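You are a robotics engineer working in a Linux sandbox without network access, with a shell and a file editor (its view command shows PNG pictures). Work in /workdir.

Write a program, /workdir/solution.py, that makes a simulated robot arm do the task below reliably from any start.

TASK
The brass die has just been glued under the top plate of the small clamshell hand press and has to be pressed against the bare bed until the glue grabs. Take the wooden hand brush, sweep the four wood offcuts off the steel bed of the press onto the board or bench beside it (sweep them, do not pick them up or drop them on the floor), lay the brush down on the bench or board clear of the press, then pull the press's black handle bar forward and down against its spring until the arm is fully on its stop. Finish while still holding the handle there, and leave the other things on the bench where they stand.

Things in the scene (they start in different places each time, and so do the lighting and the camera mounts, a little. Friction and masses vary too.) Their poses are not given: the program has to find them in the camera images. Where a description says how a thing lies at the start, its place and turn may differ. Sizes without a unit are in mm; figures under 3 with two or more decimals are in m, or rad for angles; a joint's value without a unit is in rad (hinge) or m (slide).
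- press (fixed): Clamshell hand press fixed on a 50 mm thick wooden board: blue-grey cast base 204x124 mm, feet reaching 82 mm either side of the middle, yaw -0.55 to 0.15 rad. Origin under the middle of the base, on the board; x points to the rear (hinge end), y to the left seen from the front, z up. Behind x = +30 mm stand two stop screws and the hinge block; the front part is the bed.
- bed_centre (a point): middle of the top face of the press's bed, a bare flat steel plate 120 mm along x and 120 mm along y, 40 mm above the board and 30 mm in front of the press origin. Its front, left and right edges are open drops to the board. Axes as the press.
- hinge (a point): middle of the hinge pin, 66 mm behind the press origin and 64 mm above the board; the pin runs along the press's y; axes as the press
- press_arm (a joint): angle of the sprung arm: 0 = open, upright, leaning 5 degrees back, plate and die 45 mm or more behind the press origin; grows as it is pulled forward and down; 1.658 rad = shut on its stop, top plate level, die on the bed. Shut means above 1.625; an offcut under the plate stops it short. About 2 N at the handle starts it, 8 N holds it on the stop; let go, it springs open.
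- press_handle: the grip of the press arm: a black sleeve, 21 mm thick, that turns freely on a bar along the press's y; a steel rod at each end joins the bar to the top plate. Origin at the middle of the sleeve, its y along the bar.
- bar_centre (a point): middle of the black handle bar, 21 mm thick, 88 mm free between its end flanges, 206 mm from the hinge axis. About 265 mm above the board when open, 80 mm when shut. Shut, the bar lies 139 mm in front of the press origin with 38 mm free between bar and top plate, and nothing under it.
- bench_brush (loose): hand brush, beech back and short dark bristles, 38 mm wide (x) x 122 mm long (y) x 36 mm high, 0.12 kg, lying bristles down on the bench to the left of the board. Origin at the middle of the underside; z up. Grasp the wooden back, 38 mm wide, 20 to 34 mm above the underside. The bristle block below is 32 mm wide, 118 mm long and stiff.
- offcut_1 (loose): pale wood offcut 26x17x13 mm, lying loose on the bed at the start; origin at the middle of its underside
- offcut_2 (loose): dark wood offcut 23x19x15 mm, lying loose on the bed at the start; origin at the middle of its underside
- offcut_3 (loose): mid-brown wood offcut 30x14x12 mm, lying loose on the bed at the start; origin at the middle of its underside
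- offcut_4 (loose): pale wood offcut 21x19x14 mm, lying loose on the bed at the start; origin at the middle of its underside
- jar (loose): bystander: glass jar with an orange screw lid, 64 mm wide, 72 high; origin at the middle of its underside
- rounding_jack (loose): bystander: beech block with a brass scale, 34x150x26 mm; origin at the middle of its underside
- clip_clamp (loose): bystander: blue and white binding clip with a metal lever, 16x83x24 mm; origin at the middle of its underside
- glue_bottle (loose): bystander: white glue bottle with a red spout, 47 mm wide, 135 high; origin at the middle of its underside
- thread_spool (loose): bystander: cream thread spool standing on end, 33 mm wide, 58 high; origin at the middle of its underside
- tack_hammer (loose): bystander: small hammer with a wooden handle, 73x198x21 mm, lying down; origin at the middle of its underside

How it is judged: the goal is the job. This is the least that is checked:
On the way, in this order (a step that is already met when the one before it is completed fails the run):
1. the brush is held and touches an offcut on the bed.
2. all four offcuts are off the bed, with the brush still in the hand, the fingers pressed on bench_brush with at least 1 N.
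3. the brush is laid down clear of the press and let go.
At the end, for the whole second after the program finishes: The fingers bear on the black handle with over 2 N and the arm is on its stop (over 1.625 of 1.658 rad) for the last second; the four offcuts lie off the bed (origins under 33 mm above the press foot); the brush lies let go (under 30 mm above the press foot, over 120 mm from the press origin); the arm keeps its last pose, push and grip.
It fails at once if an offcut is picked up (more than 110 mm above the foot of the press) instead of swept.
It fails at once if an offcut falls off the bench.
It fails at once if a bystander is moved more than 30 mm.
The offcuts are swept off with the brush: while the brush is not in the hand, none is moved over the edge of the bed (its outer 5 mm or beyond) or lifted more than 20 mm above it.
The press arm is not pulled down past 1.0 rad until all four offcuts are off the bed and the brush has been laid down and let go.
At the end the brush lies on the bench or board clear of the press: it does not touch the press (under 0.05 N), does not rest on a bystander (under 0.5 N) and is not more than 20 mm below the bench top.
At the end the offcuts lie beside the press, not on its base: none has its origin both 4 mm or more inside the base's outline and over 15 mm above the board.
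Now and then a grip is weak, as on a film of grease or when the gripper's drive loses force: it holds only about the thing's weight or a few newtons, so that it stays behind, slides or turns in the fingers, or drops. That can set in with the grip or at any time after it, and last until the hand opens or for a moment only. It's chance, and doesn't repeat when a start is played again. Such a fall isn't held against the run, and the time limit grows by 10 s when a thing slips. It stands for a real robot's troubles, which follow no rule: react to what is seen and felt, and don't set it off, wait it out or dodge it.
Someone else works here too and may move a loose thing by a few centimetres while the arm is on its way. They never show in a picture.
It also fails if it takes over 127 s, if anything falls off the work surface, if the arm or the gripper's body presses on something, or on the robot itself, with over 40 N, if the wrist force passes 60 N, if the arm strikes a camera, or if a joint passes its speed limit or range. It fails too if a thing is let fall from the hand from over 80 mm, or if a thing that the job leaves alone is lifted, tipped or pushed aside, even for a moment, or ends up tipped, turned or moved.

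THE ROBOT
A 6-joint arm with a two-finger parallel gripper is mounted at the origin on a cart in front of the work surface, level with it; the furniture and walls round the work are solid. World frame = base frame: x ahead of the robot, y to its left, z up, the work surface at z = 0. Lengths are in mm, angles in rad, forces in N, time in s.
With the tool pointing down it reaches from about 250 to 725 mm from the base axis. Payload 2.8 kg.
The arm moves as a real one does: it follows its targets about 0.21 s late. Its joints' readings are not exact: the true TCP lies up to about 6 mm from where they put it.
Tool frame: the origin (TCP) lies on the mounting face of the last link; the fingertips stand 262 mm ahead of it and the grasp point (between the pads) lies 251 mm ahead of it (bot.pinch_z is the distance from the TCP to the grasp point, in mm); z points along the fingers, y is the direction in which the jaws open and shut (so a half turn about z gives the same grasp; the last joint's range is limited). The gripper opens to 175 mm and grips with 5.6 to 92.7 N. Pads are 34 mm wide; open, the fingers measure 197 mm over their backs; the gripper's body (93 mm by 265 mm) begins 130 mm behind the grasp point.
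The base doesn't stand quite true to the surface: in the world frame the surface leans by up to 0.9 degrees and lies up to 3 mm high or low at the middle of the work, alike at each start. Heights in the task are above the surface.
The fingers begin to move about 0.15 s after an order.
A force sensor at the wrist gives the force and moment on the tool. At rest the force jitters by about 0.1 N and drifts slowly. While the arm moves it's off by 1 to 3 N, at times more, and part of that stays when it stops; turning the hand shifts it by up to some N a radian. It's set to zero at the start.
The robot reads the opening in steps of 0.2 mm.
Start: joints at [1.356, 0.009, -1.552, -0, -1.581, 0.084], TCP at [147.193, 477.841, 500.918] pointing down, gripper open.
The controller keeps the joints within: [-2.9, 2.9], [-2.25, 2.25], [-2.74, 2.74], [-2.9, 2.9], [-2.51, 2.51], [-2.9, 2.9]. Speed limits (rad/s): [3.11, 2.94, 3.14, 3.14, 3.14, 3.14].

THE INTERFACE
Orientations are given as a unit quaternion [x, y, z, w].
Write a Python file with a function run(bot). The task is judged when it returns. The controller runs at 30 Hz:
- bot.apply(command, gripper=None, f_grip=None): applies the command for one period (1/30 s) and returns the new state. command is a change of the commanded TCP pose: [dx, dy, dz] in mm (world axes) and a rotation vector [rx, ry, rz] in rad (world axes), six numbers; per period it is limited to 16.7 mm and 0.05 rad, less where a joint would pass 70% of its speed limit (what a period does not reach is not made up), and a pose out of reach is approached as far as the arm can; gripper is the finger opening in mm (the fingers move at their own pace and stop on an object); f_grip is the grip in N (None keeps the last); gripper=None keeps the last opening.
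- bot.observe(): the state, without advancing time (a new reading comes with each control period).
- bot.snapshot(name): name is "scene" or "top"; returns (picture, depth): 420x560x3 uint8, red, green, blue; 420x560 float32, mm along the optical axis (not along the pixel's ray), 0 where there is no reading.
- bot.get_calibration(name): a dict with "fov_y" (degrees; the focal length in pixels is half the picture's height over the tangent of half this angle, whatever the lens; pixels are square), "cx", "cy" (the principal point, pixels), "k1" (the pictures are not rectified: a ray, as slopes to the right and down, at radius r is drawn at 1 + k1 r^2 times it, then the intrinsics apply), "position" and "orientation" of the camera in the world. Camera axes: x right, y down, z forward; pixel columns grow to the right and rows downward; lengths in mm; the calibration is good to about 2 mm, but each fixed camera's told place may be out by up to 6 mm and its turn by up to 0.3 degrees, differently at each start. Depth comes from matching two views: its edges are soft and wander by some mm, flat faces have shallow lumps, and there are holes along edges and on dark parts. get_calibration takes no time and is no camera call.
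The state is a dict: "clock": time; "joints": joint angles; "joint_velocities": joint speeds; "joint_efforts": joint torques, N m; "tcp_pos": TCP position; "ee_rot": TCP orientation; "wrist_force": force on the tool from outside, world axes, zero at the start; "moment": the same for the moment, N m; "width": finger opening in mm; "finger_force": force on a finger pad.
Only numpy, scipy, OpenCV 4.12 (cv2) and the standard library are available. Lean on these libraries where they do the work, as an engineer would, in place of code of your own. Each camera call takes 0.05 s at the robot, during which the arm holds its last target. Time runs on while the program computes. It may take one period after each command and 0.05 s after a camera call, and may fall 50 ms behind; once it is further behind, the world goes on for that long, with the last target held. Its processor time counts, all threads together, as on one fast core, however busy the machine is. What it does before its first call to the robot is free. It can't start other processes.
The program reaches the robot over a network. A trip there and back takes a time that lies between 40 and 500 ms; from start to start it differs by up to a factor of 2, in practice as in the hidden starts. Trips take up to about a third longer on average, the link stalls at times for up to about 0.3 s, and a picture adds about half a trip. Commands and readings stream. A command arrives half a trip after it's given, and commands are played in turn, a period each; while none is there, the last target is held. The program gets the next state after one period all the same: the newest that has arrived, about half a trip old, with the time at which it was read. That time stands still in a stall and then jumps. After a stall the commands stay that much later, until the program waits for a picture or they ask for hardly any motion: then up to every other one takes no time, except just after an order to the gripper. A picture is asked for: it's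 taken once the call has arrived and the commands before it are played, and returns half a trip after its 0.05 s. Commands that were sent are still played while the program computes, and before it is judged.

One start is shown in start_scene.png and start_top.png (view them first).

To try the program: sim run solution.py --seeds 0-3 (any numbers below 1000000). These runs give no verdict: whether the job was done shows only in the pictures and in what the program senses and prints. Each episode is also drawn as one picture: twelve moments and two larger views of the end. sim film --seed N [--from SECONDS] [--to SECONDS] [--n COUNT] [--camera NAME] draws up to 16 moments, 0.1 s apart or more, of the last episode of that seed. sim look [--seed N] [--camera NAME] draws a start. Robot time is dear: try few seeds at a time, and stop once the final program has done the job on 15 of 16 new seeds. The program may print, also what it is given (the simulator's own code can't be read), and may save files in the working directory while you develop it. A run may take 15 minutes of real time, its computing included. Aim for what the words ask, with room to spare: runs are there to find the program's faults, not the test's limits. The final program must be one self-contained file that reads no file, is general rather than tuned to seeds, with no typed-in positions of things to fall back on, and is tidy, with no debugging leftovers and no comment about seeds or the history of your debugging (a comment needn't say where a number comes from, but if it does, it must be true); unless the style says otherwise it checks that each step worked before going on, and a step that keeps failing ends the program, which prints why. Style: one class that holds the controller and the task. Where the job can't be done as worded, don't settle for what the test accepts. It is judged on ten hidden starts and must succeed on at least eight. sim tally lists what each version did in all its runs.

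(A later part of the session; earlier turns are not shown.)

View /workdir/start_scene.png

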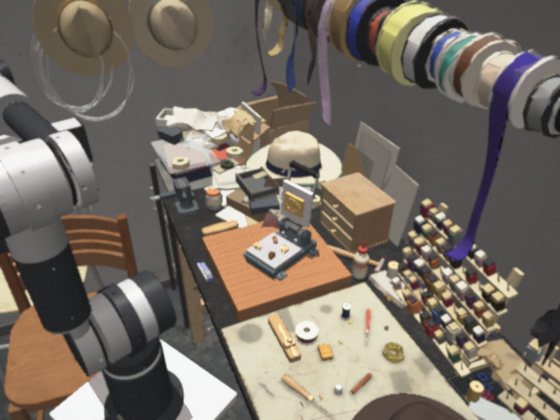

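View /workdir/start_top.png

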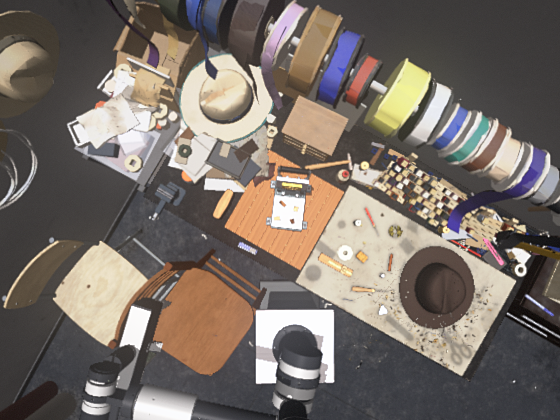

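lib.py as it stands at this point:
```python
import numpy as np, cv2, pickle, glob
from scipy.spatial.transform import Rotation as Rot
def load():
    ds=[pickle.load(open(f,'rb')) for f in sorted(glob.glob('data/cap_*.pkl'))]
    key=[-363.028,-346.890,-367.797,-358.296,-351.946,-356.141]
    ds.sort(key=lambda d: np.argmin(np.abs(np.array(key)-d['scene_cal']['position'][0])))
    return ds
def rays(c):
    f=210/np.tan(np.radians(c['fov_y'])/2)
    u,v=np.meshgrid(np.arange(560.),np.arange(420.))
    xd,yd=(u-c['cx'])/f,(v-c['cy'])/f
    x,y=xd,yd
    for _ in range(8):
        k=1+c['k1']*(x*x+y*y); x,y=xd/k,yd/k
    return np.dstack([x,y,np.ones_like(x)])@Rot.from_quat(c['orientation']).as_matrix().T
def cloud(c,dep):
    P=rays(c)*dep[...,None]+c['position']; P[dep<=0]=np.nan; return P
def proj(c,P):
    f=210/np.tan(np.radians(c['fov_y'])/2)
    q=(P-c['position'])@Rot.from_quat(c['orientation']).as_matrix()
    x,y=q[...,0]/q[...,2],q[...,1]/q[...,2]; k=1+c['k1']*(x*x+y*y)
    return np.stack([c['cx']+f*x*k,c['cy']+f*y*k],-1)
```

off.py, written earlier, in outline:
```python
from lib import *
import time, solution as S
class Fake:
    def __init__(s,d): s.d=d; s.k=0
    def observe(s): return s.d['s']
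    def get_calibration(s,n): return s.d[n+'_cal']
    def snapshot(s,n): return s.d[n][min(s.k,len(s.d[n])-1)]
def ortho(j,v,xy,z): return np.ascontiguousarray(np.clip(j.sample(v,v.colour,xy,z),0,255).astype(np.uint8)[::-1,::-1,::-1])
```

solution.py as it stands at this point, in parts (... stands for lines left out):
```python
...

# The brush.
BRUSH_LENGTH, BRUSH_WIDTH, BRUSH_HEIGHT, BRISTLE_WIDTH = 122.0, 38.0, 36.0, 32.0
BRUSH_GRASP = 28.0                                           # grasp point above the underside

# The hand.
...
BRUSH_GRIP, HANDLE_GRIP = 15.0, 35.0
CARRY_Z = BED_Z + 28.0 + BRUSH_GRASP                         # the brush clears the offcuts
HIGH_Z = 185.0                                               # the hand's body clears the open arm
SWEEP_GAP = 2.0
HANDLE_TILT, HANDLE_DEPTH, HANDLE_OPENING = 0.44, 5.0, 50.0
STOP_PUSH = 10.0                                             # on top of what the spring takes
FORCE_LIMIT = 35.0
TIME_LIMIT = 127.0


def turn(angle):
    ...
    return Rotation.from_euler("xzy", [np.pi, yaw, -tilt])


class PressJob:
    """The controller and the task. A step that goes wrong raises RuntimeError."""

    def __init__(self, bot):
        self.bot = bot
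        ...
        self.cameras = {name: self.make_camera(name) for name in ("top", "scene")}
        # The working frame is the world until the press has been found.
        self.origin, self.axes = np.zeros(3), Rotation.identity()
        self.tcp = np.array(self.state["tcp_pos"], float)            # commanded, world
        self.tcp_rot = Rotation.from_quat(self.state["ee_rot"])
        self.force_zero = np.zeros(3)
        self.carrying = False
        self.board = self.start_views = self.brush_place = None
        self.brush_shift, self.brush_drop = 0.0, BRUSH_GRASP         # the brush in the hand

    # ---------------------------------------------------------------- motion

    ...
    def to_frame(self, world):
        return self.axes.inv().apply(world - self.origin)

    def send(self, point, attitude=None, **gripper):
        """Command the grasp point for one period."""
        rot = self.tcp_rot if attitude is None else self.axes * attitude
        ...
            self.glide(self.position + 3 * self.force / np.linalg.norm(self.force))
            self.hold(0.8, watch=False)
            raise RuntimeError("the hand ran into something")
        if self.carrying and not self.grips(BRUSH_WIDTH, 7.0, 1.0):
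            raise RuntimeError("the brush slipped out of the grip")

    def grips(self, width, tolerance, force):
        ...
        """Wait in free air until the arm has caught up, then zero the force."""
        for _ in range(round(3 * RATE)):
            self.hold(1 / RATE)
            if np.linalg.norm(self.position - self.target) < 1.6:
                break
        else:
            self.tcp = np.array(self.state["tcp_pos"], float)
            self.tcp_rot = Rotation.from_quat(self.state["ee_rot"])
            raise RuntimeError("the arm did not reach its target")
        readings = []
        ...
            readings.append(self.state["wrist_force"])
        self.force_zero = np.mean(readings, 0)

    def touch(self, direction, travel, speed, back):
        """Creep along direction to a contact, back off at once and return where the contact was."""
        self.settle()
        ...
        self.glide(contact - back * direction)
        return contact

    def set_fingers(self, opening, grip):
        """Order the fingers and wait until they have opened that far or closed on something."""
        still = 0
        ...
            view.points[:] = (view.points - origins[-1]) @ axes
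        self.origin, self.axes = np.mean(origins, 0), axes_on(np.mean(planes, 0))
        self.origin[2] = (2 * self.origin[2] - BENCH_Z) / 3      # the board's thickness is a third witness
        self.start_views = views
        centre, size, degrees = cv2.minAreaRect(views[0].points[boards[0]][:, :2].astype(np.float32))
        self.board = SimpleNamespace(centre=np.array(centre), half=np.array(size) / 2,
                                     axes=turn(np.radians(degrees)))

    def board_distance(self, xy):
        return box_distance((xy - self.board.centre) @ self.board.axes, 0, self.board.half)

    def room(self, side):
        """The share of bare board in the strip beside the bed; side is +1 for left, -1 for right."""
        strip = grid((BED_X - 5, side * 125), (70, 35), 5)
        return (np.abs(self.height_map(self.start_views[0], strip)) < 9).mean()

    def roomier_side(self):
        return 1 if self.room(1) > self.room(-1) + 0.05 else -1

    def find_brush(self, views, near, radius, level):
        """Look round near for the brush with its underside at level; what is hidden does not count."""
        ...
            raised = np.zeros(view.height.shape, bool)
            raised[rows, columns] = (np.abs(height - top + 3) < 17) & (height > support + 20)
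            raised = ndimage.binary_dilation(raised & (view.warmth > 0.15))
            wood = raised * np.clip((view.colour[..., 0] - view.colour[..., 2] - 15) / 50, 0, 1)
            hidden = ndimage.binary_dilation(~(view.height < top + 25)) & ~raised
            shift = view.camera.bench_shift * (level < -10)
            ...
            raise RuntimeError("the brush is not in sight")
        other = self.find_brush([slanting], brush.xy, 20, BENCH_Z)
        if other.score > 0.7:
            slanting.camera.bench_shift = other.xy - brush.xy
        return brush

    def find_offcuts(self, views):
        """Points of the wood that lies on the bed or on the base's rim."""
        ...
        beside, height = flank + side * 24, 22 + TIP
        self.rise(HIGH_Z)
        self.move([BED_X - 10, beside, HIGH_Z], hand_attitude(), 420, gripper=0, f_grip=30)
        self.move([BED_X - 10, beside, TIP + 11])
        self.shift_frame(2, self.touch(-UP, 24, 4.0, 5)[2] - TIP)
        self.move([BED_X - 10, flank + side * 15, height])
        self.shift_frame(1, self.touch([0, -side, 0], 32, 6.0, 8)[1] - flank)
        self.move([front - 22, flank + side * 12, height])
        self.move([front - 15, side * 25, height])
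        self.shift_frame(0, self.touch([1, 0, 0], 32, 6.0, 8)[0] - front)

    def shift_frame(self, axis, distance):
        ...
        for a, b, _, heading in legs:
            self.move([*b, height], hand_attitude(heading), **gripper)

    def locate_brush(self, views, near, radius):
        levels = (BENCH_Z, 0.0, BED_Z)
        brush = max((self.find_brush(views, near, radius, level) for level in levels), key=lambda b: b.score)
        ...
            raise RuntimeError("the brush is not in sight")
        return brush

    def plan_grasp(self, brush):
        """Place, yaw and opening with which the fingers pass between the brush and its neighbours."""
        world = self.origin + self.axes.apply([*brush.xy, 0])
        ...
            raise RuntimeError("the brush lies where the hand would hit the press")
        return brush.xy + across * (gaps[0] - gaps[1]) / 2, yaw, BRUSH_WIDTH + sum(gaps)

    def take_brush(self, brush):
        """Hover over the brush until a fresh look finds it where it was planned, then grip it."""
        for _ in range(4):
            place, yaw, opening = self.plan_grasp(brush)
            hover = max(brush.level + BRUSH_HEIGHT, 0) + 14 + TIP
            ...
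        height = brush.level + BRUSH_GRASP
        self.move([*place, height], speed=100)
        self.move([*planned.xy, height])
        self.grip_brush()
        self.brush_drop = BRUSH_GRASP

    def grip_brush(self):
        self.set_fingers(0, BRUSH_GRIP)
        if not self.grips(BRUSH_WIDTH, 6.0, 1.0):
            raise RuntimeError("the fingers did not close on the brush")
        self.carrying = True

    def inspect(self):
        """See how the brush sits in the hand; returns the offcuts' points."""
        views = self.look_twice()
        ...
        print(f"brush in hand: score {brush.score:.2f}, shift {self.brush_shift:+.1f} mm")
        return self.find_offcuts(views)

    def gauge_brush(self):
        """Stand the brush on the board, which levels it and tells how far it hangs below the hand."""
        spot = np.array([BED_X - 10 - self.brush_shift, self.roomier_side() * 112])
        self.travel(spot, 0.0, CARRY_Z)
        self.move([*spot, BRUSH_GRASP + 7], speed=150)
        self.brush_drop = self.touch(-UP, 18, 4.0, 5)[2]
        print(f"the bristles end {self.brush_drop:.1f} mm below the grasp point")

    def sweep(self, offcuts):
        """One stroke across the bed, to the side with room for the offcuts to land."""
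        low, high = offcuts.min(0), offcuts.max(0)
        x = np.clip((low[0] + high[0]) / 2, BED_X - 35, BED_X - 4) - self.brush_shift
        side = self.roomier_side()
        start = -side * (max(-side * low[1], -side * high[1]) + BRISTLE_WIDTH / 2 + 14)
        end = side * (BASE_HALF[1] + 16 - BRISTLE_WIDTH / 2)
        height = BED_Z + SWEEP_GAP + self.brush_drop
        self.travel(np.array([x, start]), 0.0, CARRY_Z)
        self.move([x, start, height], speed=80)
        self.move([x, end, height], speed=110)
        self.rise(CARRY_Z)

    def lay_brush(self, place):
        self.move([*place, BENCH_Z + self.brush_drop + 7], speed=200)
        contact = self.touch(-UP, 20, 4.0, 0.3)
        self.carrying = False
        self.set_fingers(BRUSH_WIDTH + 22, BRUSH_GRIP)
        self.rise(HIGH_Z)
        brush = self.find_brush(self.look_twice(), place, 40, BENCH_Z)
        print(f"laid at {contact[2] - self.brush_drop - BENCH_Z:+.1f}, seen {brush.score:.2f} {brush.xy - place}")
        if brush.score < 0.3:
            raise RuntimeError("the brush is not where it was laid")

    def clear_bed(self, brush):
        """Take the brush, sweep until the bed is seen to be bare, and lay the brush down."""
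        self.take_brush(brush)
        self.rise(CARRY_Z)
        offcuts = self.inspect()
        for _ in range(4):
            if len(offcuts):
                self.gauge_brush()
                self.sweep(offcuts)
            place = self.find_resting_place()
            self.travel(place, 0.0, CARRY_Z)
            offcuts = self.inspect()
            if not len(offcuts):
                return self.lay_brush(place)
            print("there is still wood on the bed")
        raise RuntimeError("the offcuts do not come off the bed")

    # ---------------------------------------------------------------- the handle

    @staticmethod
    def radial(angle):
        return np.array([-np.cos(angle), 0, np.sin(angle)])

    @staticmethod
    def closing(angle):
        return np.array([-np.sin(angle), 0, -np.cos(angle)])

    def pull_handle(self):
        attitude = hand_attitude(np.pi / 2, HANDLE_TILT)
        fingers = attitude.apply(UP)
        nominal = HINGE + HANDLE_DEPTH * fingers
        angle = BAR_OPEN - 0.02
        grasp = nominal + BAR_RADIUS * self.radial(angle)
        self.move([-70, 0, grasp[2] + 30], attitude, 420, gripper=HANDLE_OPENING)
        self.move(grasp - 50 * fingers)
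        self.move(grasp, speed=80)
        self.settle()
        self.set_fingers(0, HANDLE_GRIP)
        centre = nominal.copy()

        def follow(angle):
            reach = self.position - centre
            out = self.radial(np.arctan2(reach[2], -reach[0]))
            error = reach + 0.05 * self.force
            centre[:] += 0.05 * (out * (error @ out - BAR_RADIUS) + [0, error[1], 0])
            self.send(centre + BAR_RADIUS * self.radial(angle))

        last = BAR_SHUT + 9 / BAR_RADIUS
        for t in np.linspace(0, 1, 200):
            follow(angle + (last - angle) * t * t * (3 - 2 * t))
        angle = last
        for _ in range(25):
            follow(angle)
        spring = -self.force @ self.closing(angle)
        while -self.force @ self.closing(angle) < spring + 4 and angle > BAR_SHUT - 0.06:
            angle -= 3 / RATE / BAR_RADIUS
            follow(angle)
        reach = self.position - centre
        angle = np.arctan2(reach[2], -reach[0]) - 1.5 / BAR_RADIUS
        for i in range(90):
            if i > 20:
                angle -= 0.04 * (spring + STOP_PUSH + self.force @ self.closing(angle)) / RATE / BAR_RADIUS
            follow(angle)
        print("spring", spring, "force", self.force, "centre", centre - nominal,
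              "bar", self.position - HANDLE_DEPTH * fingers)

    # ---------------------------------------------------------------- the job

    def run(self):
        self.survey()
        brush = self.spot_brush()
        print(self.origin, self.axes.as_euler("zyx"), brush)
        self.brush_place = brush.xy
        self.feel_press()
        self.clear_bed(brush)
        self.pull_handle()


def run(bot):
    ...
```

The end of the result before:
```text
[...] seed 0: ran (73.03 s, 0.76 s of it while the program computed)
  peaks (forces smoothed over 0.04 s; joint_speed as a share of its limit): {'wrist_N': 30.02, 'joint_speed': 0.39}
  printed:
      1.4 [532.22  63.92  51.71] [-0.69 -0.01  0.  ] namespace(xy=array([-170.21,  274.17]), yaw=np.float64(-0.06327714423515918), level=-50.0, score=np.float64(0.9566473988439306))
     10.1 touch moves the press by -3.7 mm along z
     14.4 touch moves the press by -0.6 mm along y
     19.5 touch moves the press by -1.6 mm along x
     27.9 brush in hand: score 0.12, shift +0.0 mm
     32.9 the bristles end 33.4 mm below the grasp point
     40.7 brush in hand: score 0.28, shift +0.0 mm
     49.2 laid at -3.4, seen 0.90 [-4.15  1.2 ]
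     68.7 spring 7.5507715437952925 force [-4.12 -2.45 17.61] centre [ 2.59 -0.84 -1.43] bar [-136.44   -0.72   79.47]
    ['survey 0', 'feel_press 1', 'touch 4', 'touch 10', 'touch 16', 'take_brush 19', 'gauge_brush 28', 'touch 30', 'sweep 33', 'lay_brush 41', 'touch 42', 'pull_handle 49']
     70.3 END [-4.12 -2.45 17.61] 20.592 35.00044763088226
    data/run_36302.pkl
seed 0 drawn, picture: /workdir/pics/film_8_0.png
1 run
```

View /workdir/pics/film_8_0.png

```bash
cd /workdir; cat > show.py <<'E'
from lib import *
import sys
d=pickle.load(open(sys.argv[1],'rb')); A=Rot.from_quat(d['axes'])
o=[]
for n,t,tag,(im,dep) in d['pics']:
    u,v=proj(d[n+'_cal'],np.array([550,170,60.])).astype(int); w=80 if n=='top' else 90
    a=cv2.resize(im[v-60:v+60,u-w:u+w,::-1],(480,360 if n=='top' else 320),interpolation=cv2.INTER_CUBIC); a=cv2.copyMakeBorder(a,0,360-len(a),0,0,0)
    cv2.putText(a,'%.1f %s'%(t,tag),(5,20),0,.6,(0,255,0),2); o.append(a)
while len(o)%4: o.append(o[0]*0)
cv2.imwrite('pics/s.png',np.vstack([np.hstack(o[i:i+4]) for i in range(0,len(o),4)]))
L=d['log']; T=np.array([l[2]['clock'] for l in L]); F=A.inv().apply([l[2]['wrist_force'] for l in L])
G=A.inv().apply(np.array([l[2]['tcp_pos']+Rot.from_quat(l[2]['ee_rot']).apply([0,0,250.9]) for l in L])-d['origin'])
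W=np.array([[l[2]['width'],l[2]['finger_force']] for l in L])
img=np.full((1000,1900,3),255,np.uint8); t0,t1=(float(sys.argv[2]),float(sys.argv[3])) if len(sys.argv)>2 else (0,T[-1])
for Y,y0,k,ticks in((F,200,5,range(-30,40,10)),(G,650,.8,range(-200,400,100)),(W,980,2,range(0,90,20))):
    for v in ticks: cv2.line(img,(0,int(y0-v*k)),(1900,int(y0-v*k)),(220,)*3); cv2.putText(img,str(v),(0,int(y0-v*k)),0,.4,0)
    for c,col in zip(Y.T,((0,0,255),(0,150,0),(255,0,0))): cv2.polylines(img,[np.int32(np.c_[(T-t0)/(t1-t0)*1900,y0-c*k])],False,col)
for t in range(int(t0),int(t1),2): cv2.putText(img,str(t),(int((t-t0)/(t1-t0)*1900),12),0,.4,0)
cv2.imwrite('pics/f.png',img)
E
python3 show.py data/run_36302.pkl
```

View /workdir/pics/s.png

View /workdir/pics/f.png

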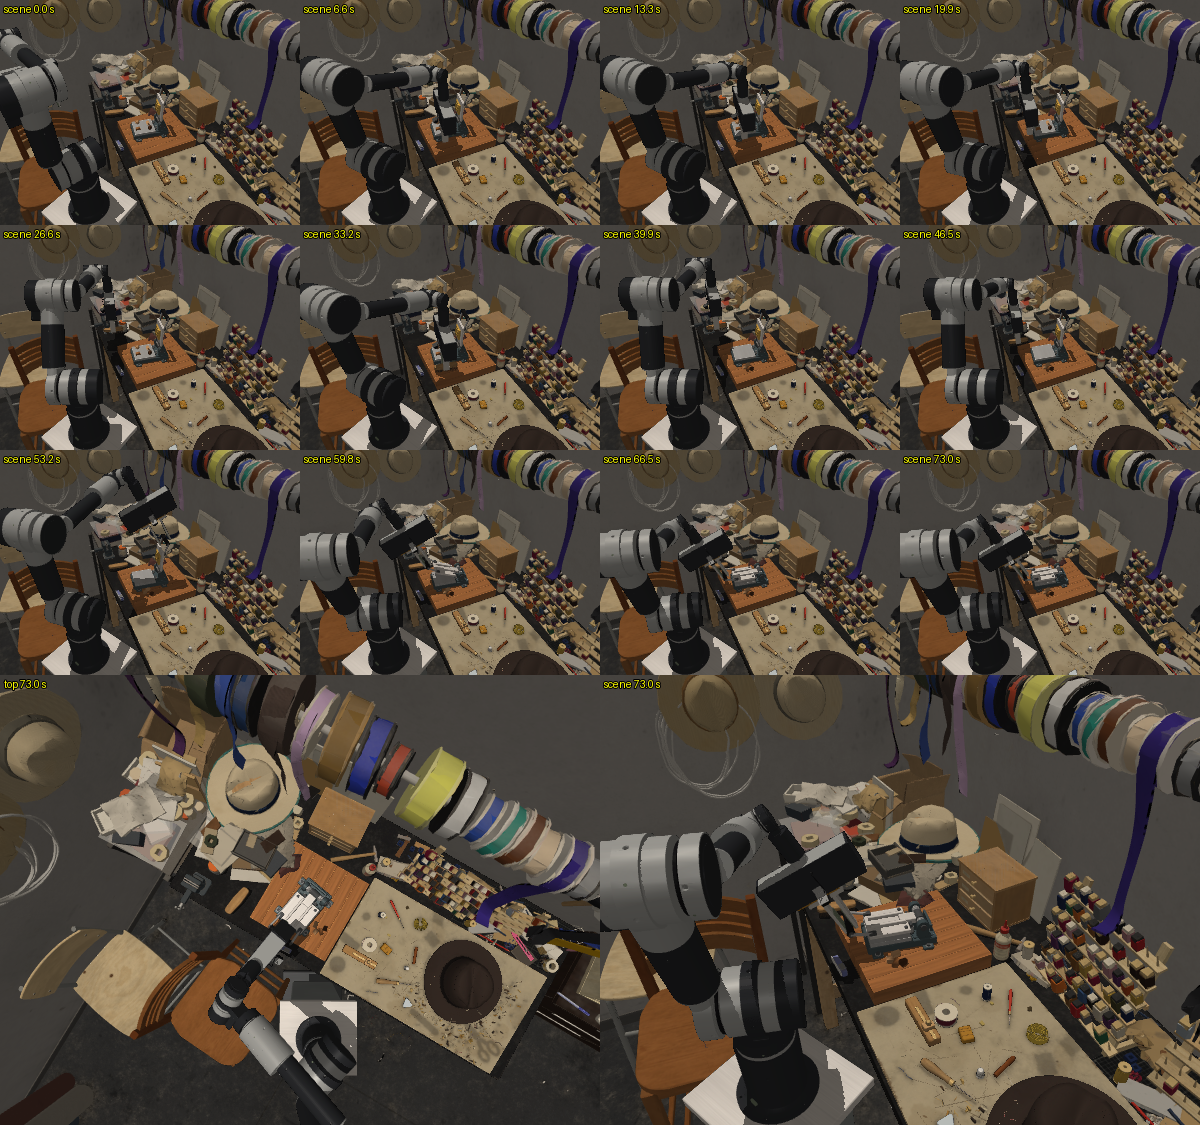

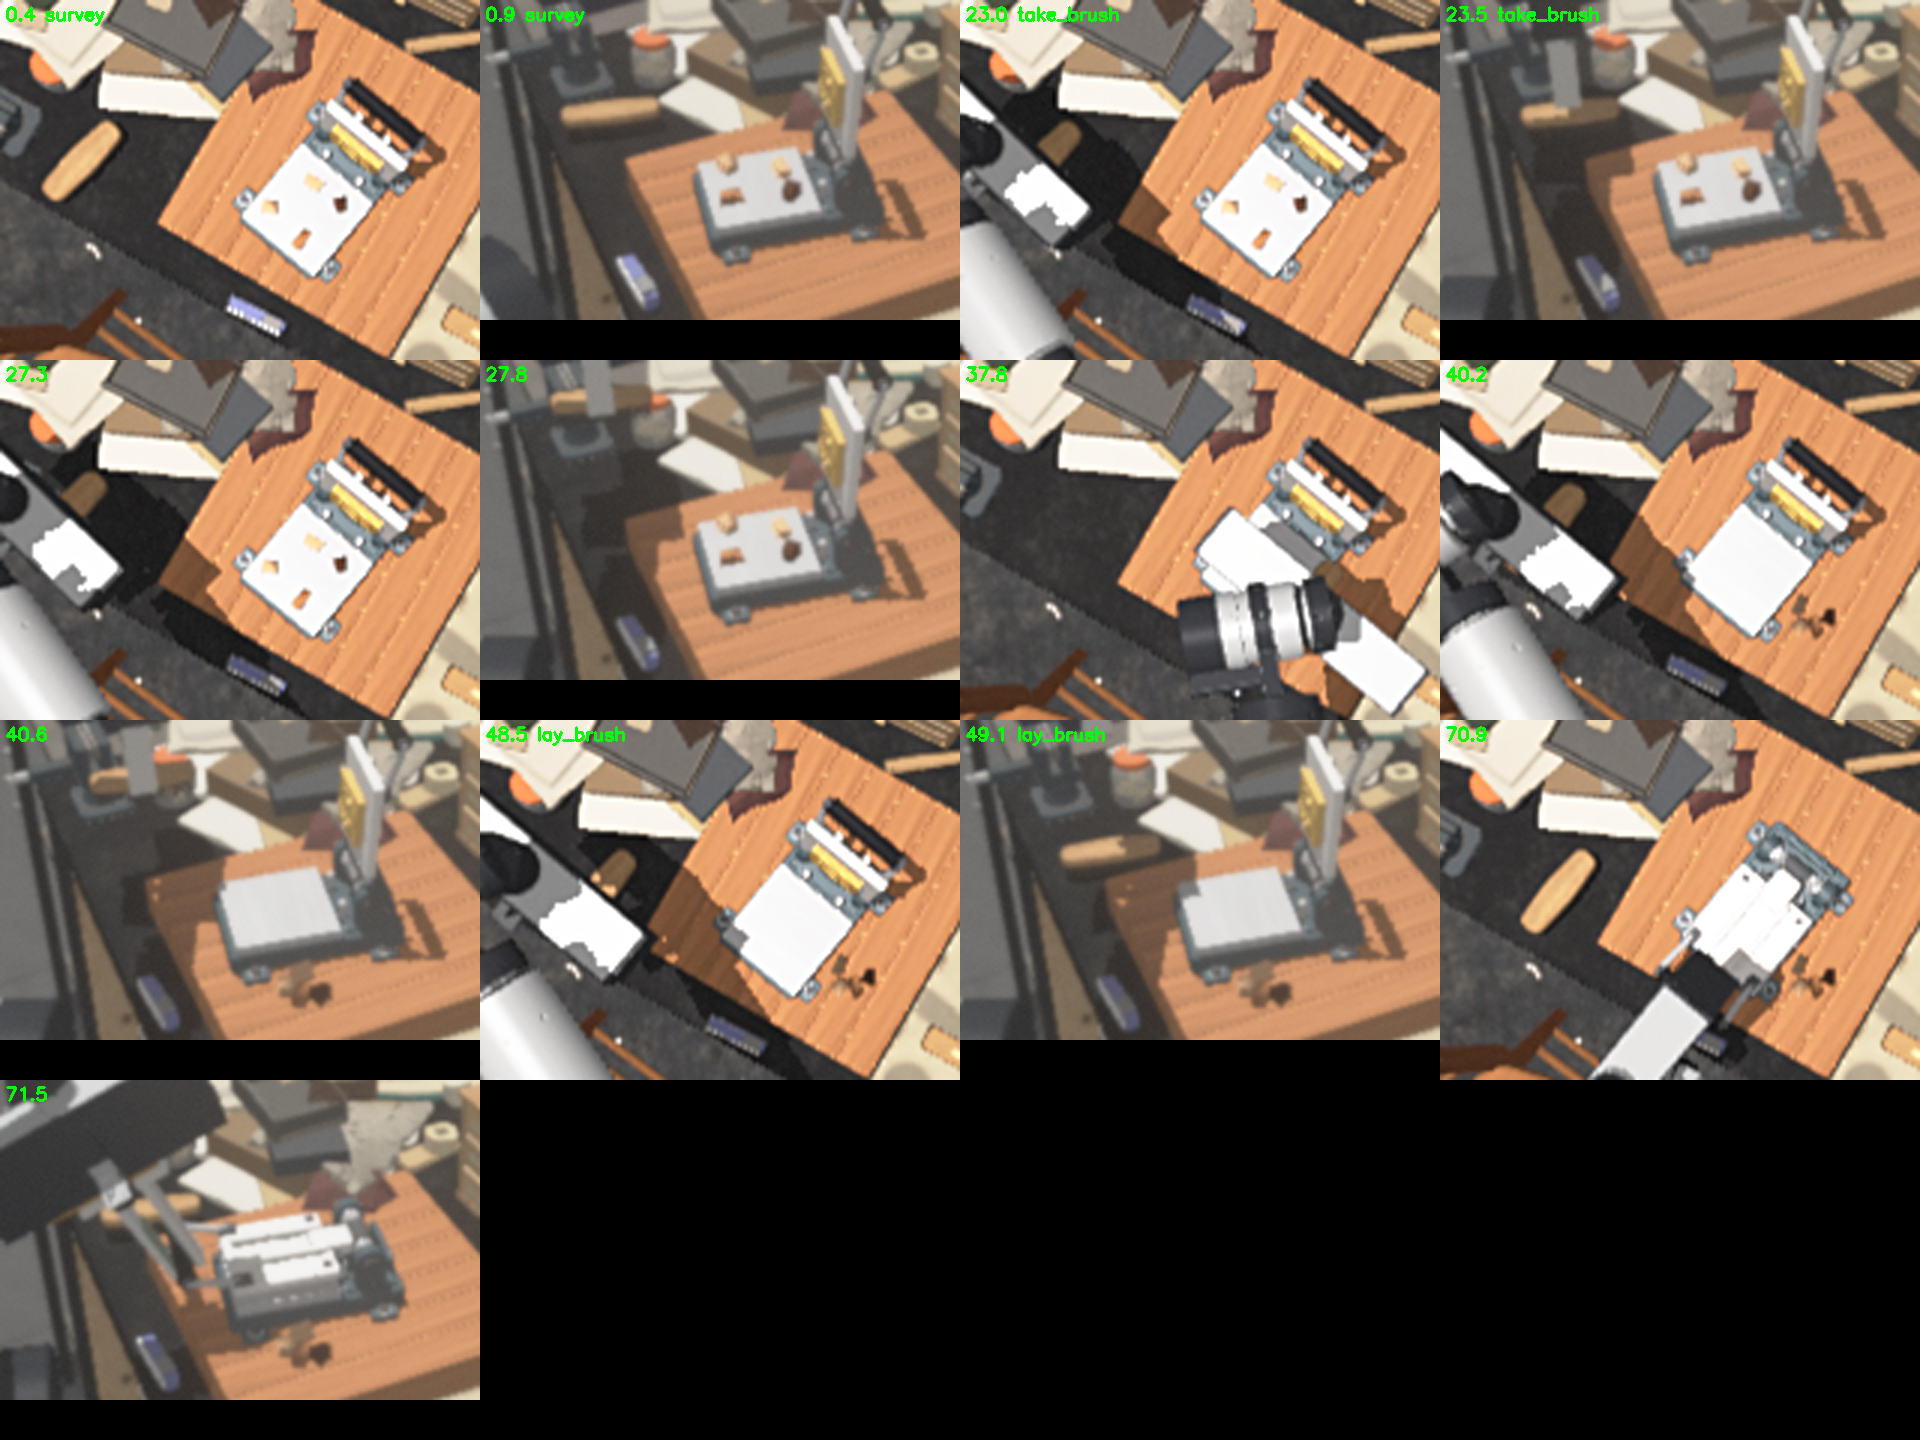

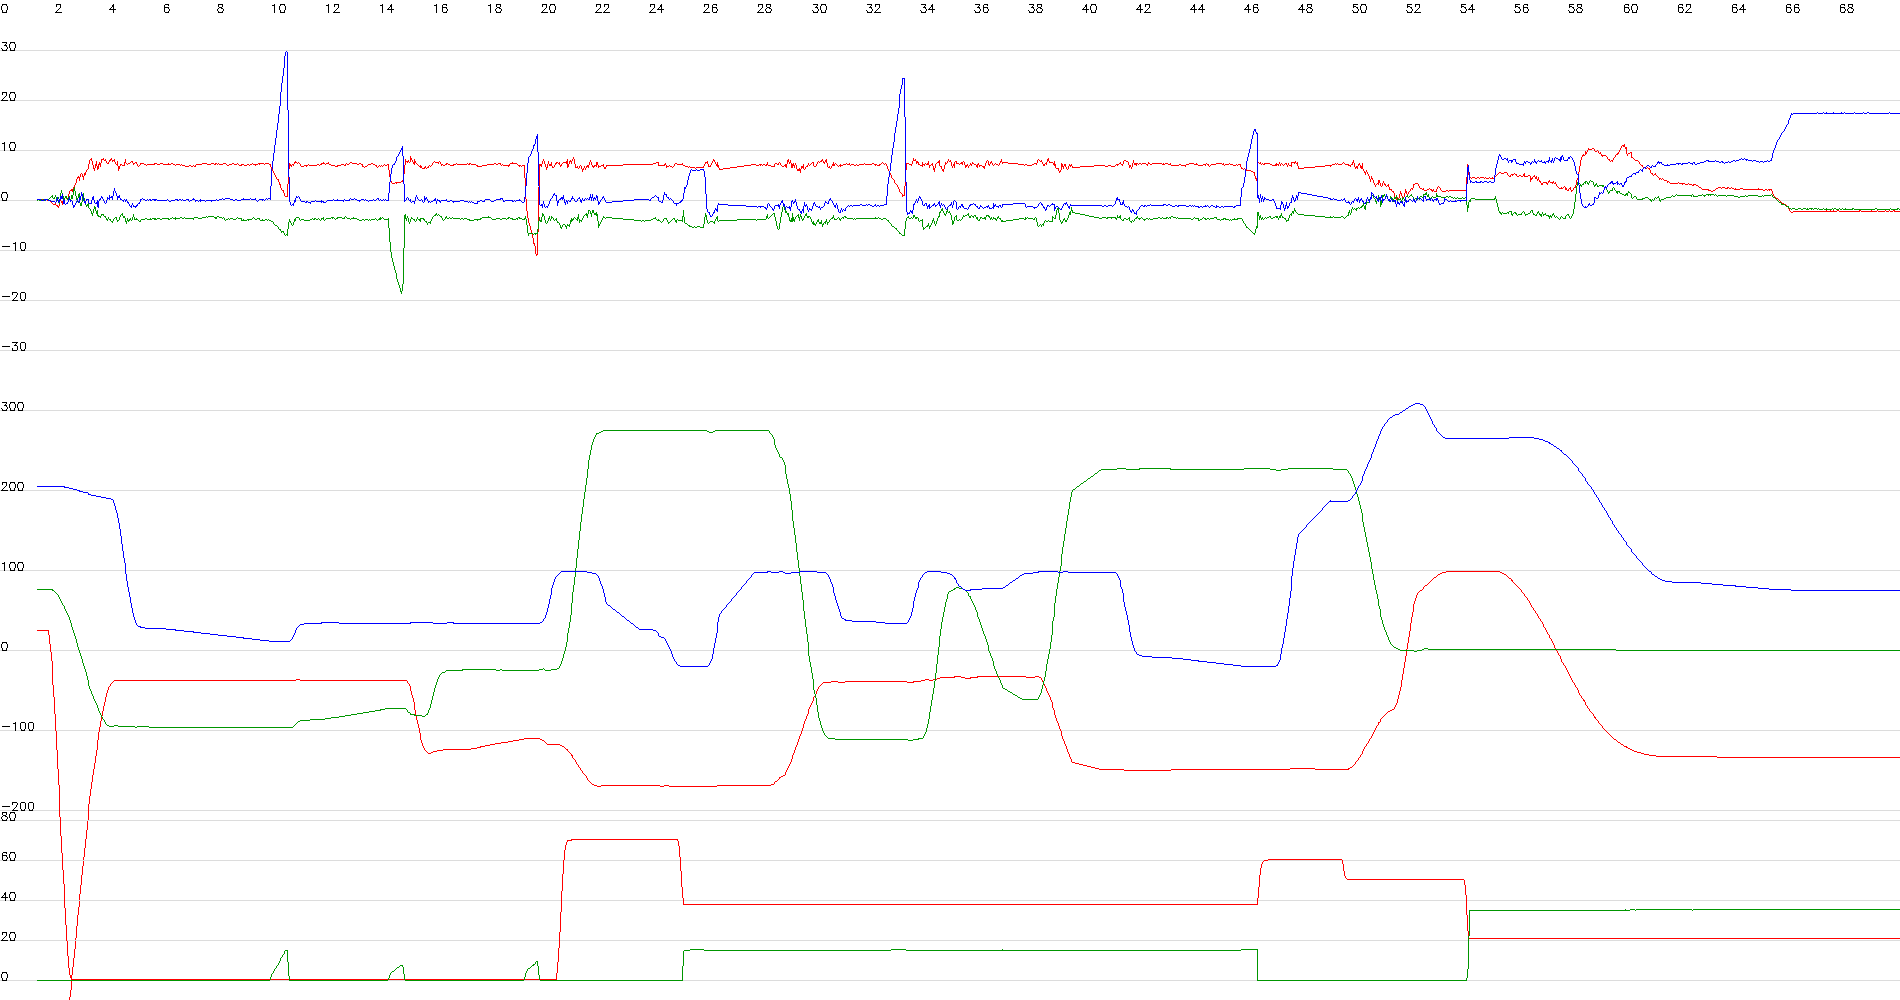

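```bash
cd /workdir; python3 - <<'E'
s=open('solution.py').read()
def r(a,b):
    global s
    assert s.count(a)==1,a
    s=s.replace(a,b)
def between(a,b,new):
    global s
    i=s.index(a); j=s.index(b,i) if b else len(s)
    s=s[:i]+new+s[j:]
r("BRUSH_GRASP = 28.0 ","BRUSH_GRASP = 27.0 ")
r("SWEEP_GAP = 2.0","SWEEP_GAP = 2.5")
r("FORCE_LIMIT = 35.0\nTIME_LIMIT = 127.0\n","TOUCH_FORCE, FORCE_LIMIT = 5.0, 38.0\n")
r("""        self.tcp = np.array(self.state["tcp_pos"], float)            # commanded, world
        self.tcp_rot = Rotation.from_quat(self.state["ee_rot"])
        self.force_zero = np.zeros(3)
        self.carrying = False
        self.board = self.start_views = self.brush_place = None
        self.brush_shift, self.brush_drop = 0.0, BRUSH_GRASP         # the brush in the hand
""","""        self.tcp = self.tcp_rot = None                               # commanded pose, in the world
        self.force_zero = np.zeros(3)
        self.board = self.start_views = self.start_point = None
        self.brush = self.brush_place = None                         # as last seen, and where it lay at first
        self.carrying = self.swept = False
        self.brush_shift, self.brush_drop = 0.0, BRUSH_GRASP         # how it sits in the hand
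        self.bar_angle, self.pivot = BAR_OPEN, None                  # the arc that the hand follows
""")
r("""    def send(self""","""    def take_pose_from_arm(self):
        self.state = self.bot.observe()
        self.tcp = np.array(self.state["tcp_pos"], float)
        self.tcp_rot = Rotation.from_quat(self.state["ee_rot"])

    def send(self""")
r("""            self.tcp = np.array(self.state["tcp_pos"], float)
            self.tcp_rot = Rotation.from_quat(self.state["ee_rot"])
            raise""","""            self.take_pose_from_arm()
            raise""")
r("self.target) < 1.6:","self.target) < 1.2:")
r("""        if self.carrying and not self.grips(BRUSH_WIDTH, 7.0, 1.0):
            raise RuntimeError("the brush slipped out of the grip")""","""        if self.carrying and not self.grips(BRUSH_WIDTH, 7.0, BRUSH_GRIP / 3):
            raise RuntimeError("the grip on the brush gave way")""")
between("    def touch(","    def set_fingers",'''    def creep(self, direction, travel, lead):
        """Feel the way along direction; returns the place of a contact, or None if there was none.

        The command never runs more than lead ahead of the measured hand, which bounds the force
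        of the contact however late the readings come.
        """
        self.settle()
        direction = np.asarray(direction, float)
        commanded, measured, sent = self.target, self.position, 0.0
        for _ in range(round((3 + 2 * travel / lead) * RATE)):
            done = (self.position - measured) @ direction
            if -self.force @ direction > TOUCH_FORCE:
                return self.position
            if done > travel - 1.5:
                return None
            sent = max(sent, min(sent + 2 * lead / RATE, done + lead, travel))
            self.send(commanded + sent * direction)
            self.watch()
        raise RuntimeError("the hand does not get on")

    def touch(self, direction, travel, lead, back):
        """Creep to a surface, back off, and return where it was."""
        contact = self.creep(direction, travel, lead)
        if contact is None:
            raise RuntimeError("felt nothing where a surface should be")
        self.glide(contact - back * np.asarray(direction))
        return contact

''')
r("np.clip((view.colour[..., 0] - view.colour[..., 2] - 15) / 50, 0, 1)","np.clip((view.warmth - 0.1) / 0.16, 0, 1)")
r("        self.start_views = views\n","        self.start_views = views\n        self.take_pose_from_arm()\n        self.start_point = self.target\n")
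r("""            slanting.camera.bench_shift = other.xy - brush.xy
        return brush
""","""            slanting.camera.bench_shift = other.xy - brush.xy
        self.brush, self.brush_place = brush, brush.xy
""")
r("""    def room(self, side):
        \"\"\"The share of bare board in the strip beside the bed; side is +1 for left, -1 for right.\"\"\"
        strip = grid((BED_X - 5, side * 125), (70, 35), 5)
        return (np.abs(self.height_map(self.start_views[0], strip)) < 9).mean()

    def roomier_side(self):
        return 1 if self.room(1) > self.room(-1) + 0.05 else -1
""","""    def bare_share(self, centre, half):
        \"\"\"How much of a box was bare board at the start.\"\"\"
        return (np.abs(self.height_map(self.start_views[0], grid(centre, half, 4))) < 9).mean()

    def roomier_side(self):
        \"\"\"The side of the bed with more bare board: +1 for left, -1 for right.\"\"\"
        left, right = (self.bare_share((BED_X - 5, y), (70, 35)) for y in (125, -125))
        return 1 if left > right + 0.15 else -1
""")
r("""        self.move([BED_X - 10, beside, TIP + 11])
        self.shift_frame(2, self.touch(-UP, 24, 4.0, 5)[2] - TIP)""","""        self.move([BED_X - 10, beside, TIP + 10])
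        self.shift_frame(2, self.touch(-UP, 24, 2.2, 5)[2] - TIP)""")
r("[0, -side, 0], 32, 6.0, 8","[0, -side, 0], 32, 4.5, 8")
r("[1, 0, 0], 32, 6.0, 8","[1, 0, 0], 32, 4.5, 8")
between("    def locate_brush(","    def plan_grasp","")
r("""    def take_brush(self, brush):
        \"\"\"Hover over the brush until a fresh look finds it where it was planned, then grip it.\"\"\"
""","""    def take_brush(self):
        \"\"\"Hover over the brush until a fresh look finds it where it was planned, then grip it.\"\"\"
        brush = self.brush
""")
r("""        self.grip_brush()
        self.brush_drop = BRUSH_GRASP
""","""        self.grip_brush()
""")
r("""        self.carrying = True

""","""        self.carrying, self.brush_shift, self.brush_drop = True, 0.0, BRUSH_GRASP

    def release_brush(self):
        self.carrying = False
        self.set_fingers(BRUSH_WIDTH + 16, BRUSH_GRIP)

""")
between("    def gauge_brush(","    # ---------------------------------------------------------------- the handle",'''    def gauge_brush(self):
        """Stand the brush on the board to learn how far it hangs below the hand; regrip it if it sags."""
        side = self.roomier_side()
        spot = np.array([BED_X - 10, -side * 108])
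        if self.bare_share(spot, (BRUSH_LENGTH / 2, BRISTLE_WIDTH / 2 - 4)) < 0.9:
            if self.swept:                                           # offcuts lie on the only free spot
                return
            spot[1] *= -1
        spot[0] -= self.brush_shift
        self.travel(spot, 0.0, CARRY_Z)
        self.move([*spot, BRUSH_GRASP + 10], speed=150)
        self.brush_drop = self.touch(-UP, 22, 2.2, 2)[2]
        print(f"the bristles end {self.brush_drop:.1f} mm below the grasp point")
        if abs(self.brush_drop - BRUSH_GRASP) > 7:
            shift = self.brush_shift
            self.release_brush()
            self.move([*spot, BRUSH_GRASP])
            self.grip_brush()
            self.brush_shift = shift

    def sweep(self, offcuts):
        """One stroke across the bed, to the side with room for the offcuts to land."""
        side = self.roomier_side()
        x = np.clip((offcuts[:, 0].min() + offcuts[:, 0].max()) / 2, BED_X - 25, BED_X - 4)
        outermost = (-side * offcuts[:, 1]).max() + 8
        face = max(outermost, BED_HALF + 6)                          # of the bristles, from the bed's middle
        around = grid((x, -side * (face + BRUSH_WIDTH / 2 + 6)), (BRUSH_LENGTH / 2 + 6, BRUSH_WIDTH / 2), 4)
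        if (self.height_map(self.start_views[0], around[around[:, 0, 0] < 32]) > BED_Z + 12).any():
            face = outermost                                         # clutter leaves no room for a run-up
        x -= self.brush_shift
        start = np.array([x, -side * (face + BRISTLE_WIDTH / 2)])
        height = BED_Z + SWEEP_GAP + self.brush_drop
        self.travel(start, 0.0, CARRY_Z)
        caught = None
        if face < BED_HALF + 6:
            self.move([*start, height + 14])
            caught = self.creep(-UP, 14, 3.0)
        if caught is None:
            self.move([*start, height], speed=80)
            caught = self.creep([0, side, 0], max(face - BED_HALF + 7, 2), 7.0)
        if caught is not None:
            self.move([*start, CARRY_Z])
            raise RuntimeError("the brush caught on the bed")
        self.swept = True
        self.move([x, side * (BASE_HALF[1] + 16 - BRISTLE_WIDTH / 2), height], speed=110)
        self.move([x, side * 30, height])
        self.rise(CARRY_Z)

    def set_down(self, level):
        """Lower the brush on to the surface under the hand and let go of it."""
        self.move([*self.target[:2], min(self.target[2], level + self.brush_drop + 9)], speed=200)
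        contact = self.touch(-UP, 24, 2.2, 0.3)
        self.release_brush()
        return contact

    def lay_brush(self):
        contact = self.set_down(BENCH_Z)
        self.rise(HIGH_Z)
        brush = self.find_brush(self.look_twice(), contact[:2], 40, BENCH_Z)
        print(f"laid at {contact[2] - self.brush_drop - BENCH_Z:+.1f}, seen {brush.score:.2f} {brush.xy - contact[:2]}")
        if brush.score < 0.3:
            raise RuntimeError("the brush is not where it was laid")

    def clear_bed(self):
        """Take the brush, sweep until the bed is seen to be bare, and lay the brush down."""
        self.take_brush()
        self.rise(CARRY_Z)
        if np.abs(self.target[1]) < 200:                             # the hand would hide the bed
            self.travel(self.brush_place, 0.0, CARRY_Z)
        offcuts = self.inspect()
        if not len(offcuts) and not self.swept:
            raise RuntimeError("no offcuts are in sight")
        for _ in range(3):
            if len(offcuts):
                self.gauge_brush()
                self.sweep(offcuts)
                self.brush_place = self.find_resting_place()
            self.travel(self.brush_place, 0.0, CARRY_Z)
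            offcuts = self.inspect()
            if not len(offcuts):
                return self.lay_brush()
            print("there is still wood on the bed")
        raise RuntimeError("the offcuts do not come off the bed")

    def recover_brush(self):
        """Get the hand empty and clear, and find out where the brush is now."""
        near, self.carrying = self.position[:2], False
        self.hold(0.5)
        if self.grips(BRUSH_WIDTH, 7.0, 0.1):
            if self.target[2] > CARRY_Z - 60 or self.board_distance(self.target[:2]) < 0:
                self.travel(self.brush_place, 0.0, CARRY_Z)
            near = (near + self.target[:2]) / 2
            if self.grips(BRUSH_WIDTH, 7.0, 0.1):
                self.move([*self.target[:2], BENCH_Z + self.brush_drop + 3], speed=100)
                near = self.target[:2]
                self.release_brush()
        self.rise(HIGH_Z)
        for lookout in (self.target, self.start_point):
            self.move(lookout, gripper=BRUSH_WIDTH + 30)
            views = self.look_twice()
            self.brush = max((self.find_brush(views, near, 170, level) for level in (BENCH_Z, 0.0, BED_Z)),
                             key=lambda brush: brush.score)
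            print("found", self.brush)
            if self.brush.score > 0.7:
                return
        if self.brush.score < 0.35:
            raise RuntimeError("the brush is lost from sight")

''')
between("    def pull_handle(",None,'''    def bar_elevation(self):
        reach = self.position - self.pivot
        return np.arctan2(reach[2], -reach[0])

    def handle_push(self):
        return -self.force @ self.closing(self.bar_angle)

    def on_arc(self, angle):
        return self.pivot + BAR_RADIUS * self.radial(angle)

    def take_handle(self):
        """Bring the open fingers round the bar of the open arm."""
        self.pivot, self.bar_angle = HANDLE_PIVOT, BAR_OPEN - 0.02
        grasp = self.on_arc(self.bar_angle)
        self.move([-70, 0, grasp[2] + 30], HANDLE_ATTITUDE, 420, gripper=HANDLE_OPENING)
        self.move(grasp - 50 * HANDLE_ATTITUDE.apply(UP))
        self.move(grasp, speed=80)
        self.settle()

    def follow(self, angle):
        """One period on the bar's arc, whose centre yields to the measured path and to side forces."""
        error = self.position - self.pivot + 0.05 * self.force
        out = self.radial(self.bar_elevation())
        self.pivot = self.pivot + 0.05 * (out * (error @ out - BAR_RADIUS) + [0, error[1], 0])
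        self.bar_angle = angle
        self.send(self.on_arc(angle))
        self.watch()
        if not self.grips(BAR_THICK, 3.0, HANDLE_GRIP / 2):
            raise RuntimeError("the grip on the handle gave way")
        if np.linalg.norm((self.pivot - HANDLE_PIVOT)[::2]) > 11:
            raise RuntimeError("the handle slides in the fingers")

    def swing(self, goal):
        """Angles of a gentle swing from the present angle to goal, one for each period."""
        span = goal - self.bar_angle
        t = np.linspace(0, 1, int(RATE * 5.0 * np.sqrt(abs(span))) + 2)
        return self.bar_angle + span * t * t * (3 - 2 * t)

    def pull_handle(self):
        """Grip the bar, pull it down to the stop and keep a steady push on it."""
        self.set_fingers(0, HANDLE_GRIP)
        for angle in self.swing(BAR_SHUT + 8 / BAR_RADIUS):
            self.follow(angle)
        for _ in range(25):
            self.follow(self.bar_angle)
        spring = np.clip(self.handle_push(), 5, 12)
        while self.handle_push() < spring + 4:
            if self.bar_angle < BAR_SHUT - 14 / BAR_RADIUS:
                raise RuntimeError("the stop was not felt")
            self.follow(self.bar_angle - 3 / RATE / BAR_RADIUS)
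        self.bar_angle = self.bar_elevation() - 1.5 / BAR_RADIUS
        for _ in range(20):
            self.follow(self.bar_angle)
        steady = []
        for _ in range(round(6 * RATE)):
            lack = spring + STOP_PUSH - self.handle_push()
            self.follow(self.bar_angle - 0.08 * lack / RATE / BAR_RADIUS)
            steady = steady + [self.position] if abs(lack) < 4 else []
            if len(steady) >= 20 and np.linalg.norm(steady[-1] - steady[-20]) < 0.3:
                break
        else:
            raise RuntimeError("the push on the stop does not hold")
        short = BAR_RADIUS * (self.bar_elevation() - BAR_SHUT)
        if short > 7:
            raise RuntimeError("something stops the arm short")
        print(f"the arm is on its stop, held with {self.handle_push():.0f} N", spring, short, self.pivot - HANDLE_PIVOT, self.force)

    def recover_handle(self):
        """Loosen the fingers and return to the true arc: the spring lays the bar back between them.

        If the bar is no longer there, or is found stuck, go back to the open position for it.
        """
        self.hold(0.2, watch=False, gripper=BAR_THICK + 16, f_grip=HANDLE_GRIP)
        self.pivot = HANDLE_PIVOT
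        self.bar_angle = np.clip(self.bar_elevation(), BAR_SHUT + 0.15, BAR_OPEN - 0.02)
        self.move(self.on_arc(self.bar_angle), speed=40)
        self.hold(0.7)
        if self.handle_push() < 1.5 or self.state["width"] > BAR_THICK + 20:
            for angle in self.swing(BAR_OPEN - 0.3):
                self.send(self.on_arc(angle))
                self.watch()
            self.move(self.target - 60 * HANDLE_ATTITUDE.apply(UP), speed=100, gripper=HANDLE_OPENING)
            self.take_handle()

    # ---------------------------------------------------------------- the job

    def attempt(self, step, tries, recover=None):
        """Run a step, recovering and trying again when it goes wrong."""
        for count in range(tries):
            try:
                if count and recover:
                    recover()
                return step()
            except RuntimeError as reason:
                print(f"{step.__name__}: {reason}")
                failure = reason
        raise RuntimeError(f"{step.__name__} failed {tries} times, last because {failure}")

    def run(self):
        self.attempt(self.survey, 3)
        self.spot_brush()
        self.attempt(self.feel_press, 2)
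        self.attempt(self.clear_bed, 5, self.recover_brush)
        self.attempt(self.take_handle, 2)
        self.attempt(self.pull_handle, 5, self.recover_handle)


def run(bot):
    try:
        PressJob(bot).run()
    except RuntimeError as reason:
        print("stopped:", reason)
''')
r("HANDLE_TILT, HANDLE_DEPTH, HANDLE_OPENING = 0.44, 5.0, 50.0\n","HANDLE_OPENING = 50.0\n")
r("""

class PressJob:""","""

# The hand leans so that it reaches the open handle, and takes the bar a little beyond its grasp point.
HANDLE_ATTITUDE = hand_attitude(np.pi / 2, 0.44)
HANDLE_PIVOT = HINGE + 5.0 * HANDLE_ATTITUDE.apply(UP)


class PressJob:""")
open('solution.py','w').write(s)
E
sed -i 's/        setattr(PressJob,n,g)/        g.__name__=n; setattr(PressJob,n,g)/; s/take_handle swing_handle push_home regrip_handle/take_handle recover_brush recover_handle/; s/ touch take_brush/ take_brush/' harness.txt
cat > off2.py <<'E'
from off import *
import sys
d=pickle.load(open(sys.argv[1],'rb')); P=d['pics']
class F(Fake):
    def snapshot(s,n): s.k+=1; assert P[s.k-1][0]==n; return P[s.k-1][3]
f=F(d); j=S.PressJob(f); j.survey(); j.spot_brush(); j.origin=d['origin']; print(j.brush)
T=np.array([l[2]['clock'] for l in d['log']])
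for k in range(2,len(P)-1):
    if P[k][0]=='top' and P[k+1][0]=='scene':
        f.k=k; vs=[j.look('top'),j.look('scene')]; j.state=d['log'][min(np.searchsorted(T,P[k+1][1]),len(T)-1)][2]; p=j.position
        held=j.state['finger_force']>1; lev=p[2]-31 if held else -50
        print(round(P[k][1],1),P[k][2],p,held)
        for v in (vs[:1],vs[1:],vs):
            q=j.find_brush(v,p[:2],40,lev); print('    ',q.xy-p[:2],round(q.yaw,2),round(q.score,2))
E
python3 off2.py data/run_36302.pkl
```

```text
namespace(xy=array([-167.89,  273.27]), yaw=np.float64(-0.05372825475392329), level=-50.0, score=np.float64(0.9796511627906976))
23.0 take_brush [-169.95  274.21   25.63] False
     [5.63 0.11] -0.12 0.39
     [ 1.27 -2.38] 0.03 0.88
     [ 2.98 -3.43] 0.0 0.9
27.3  [-169.54  274.06   96.59] True
     [ 8.22 -4.58] 0.06 0.38
     [-19.21  25.52] 0.82 0.3
     [4.17 1.97] -0.16 0.45
40.2  [-149.91  226.18   96.63] True
     [25.1  -0.81] -0.04 0.29
     [36.62 -1.64] -1.44 0.4
     [1.89 3.86] -0.09 0.44
48.5 lay_brush [-149.55  226.27  186.27] False
     [15.71  1.  ] 0.01 0.43
     [-0.42  1.27] 0.05 0.98
     [1.48 0.52] 0.04 0.98
70.9  [-134.31   -0.72   74.95] True
     [24.5  10.27] -1.23 -0.07
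     [-28.82  69.83] -0.8 -0.03
     [12.09 16.  ] -1.53 -0.57
```

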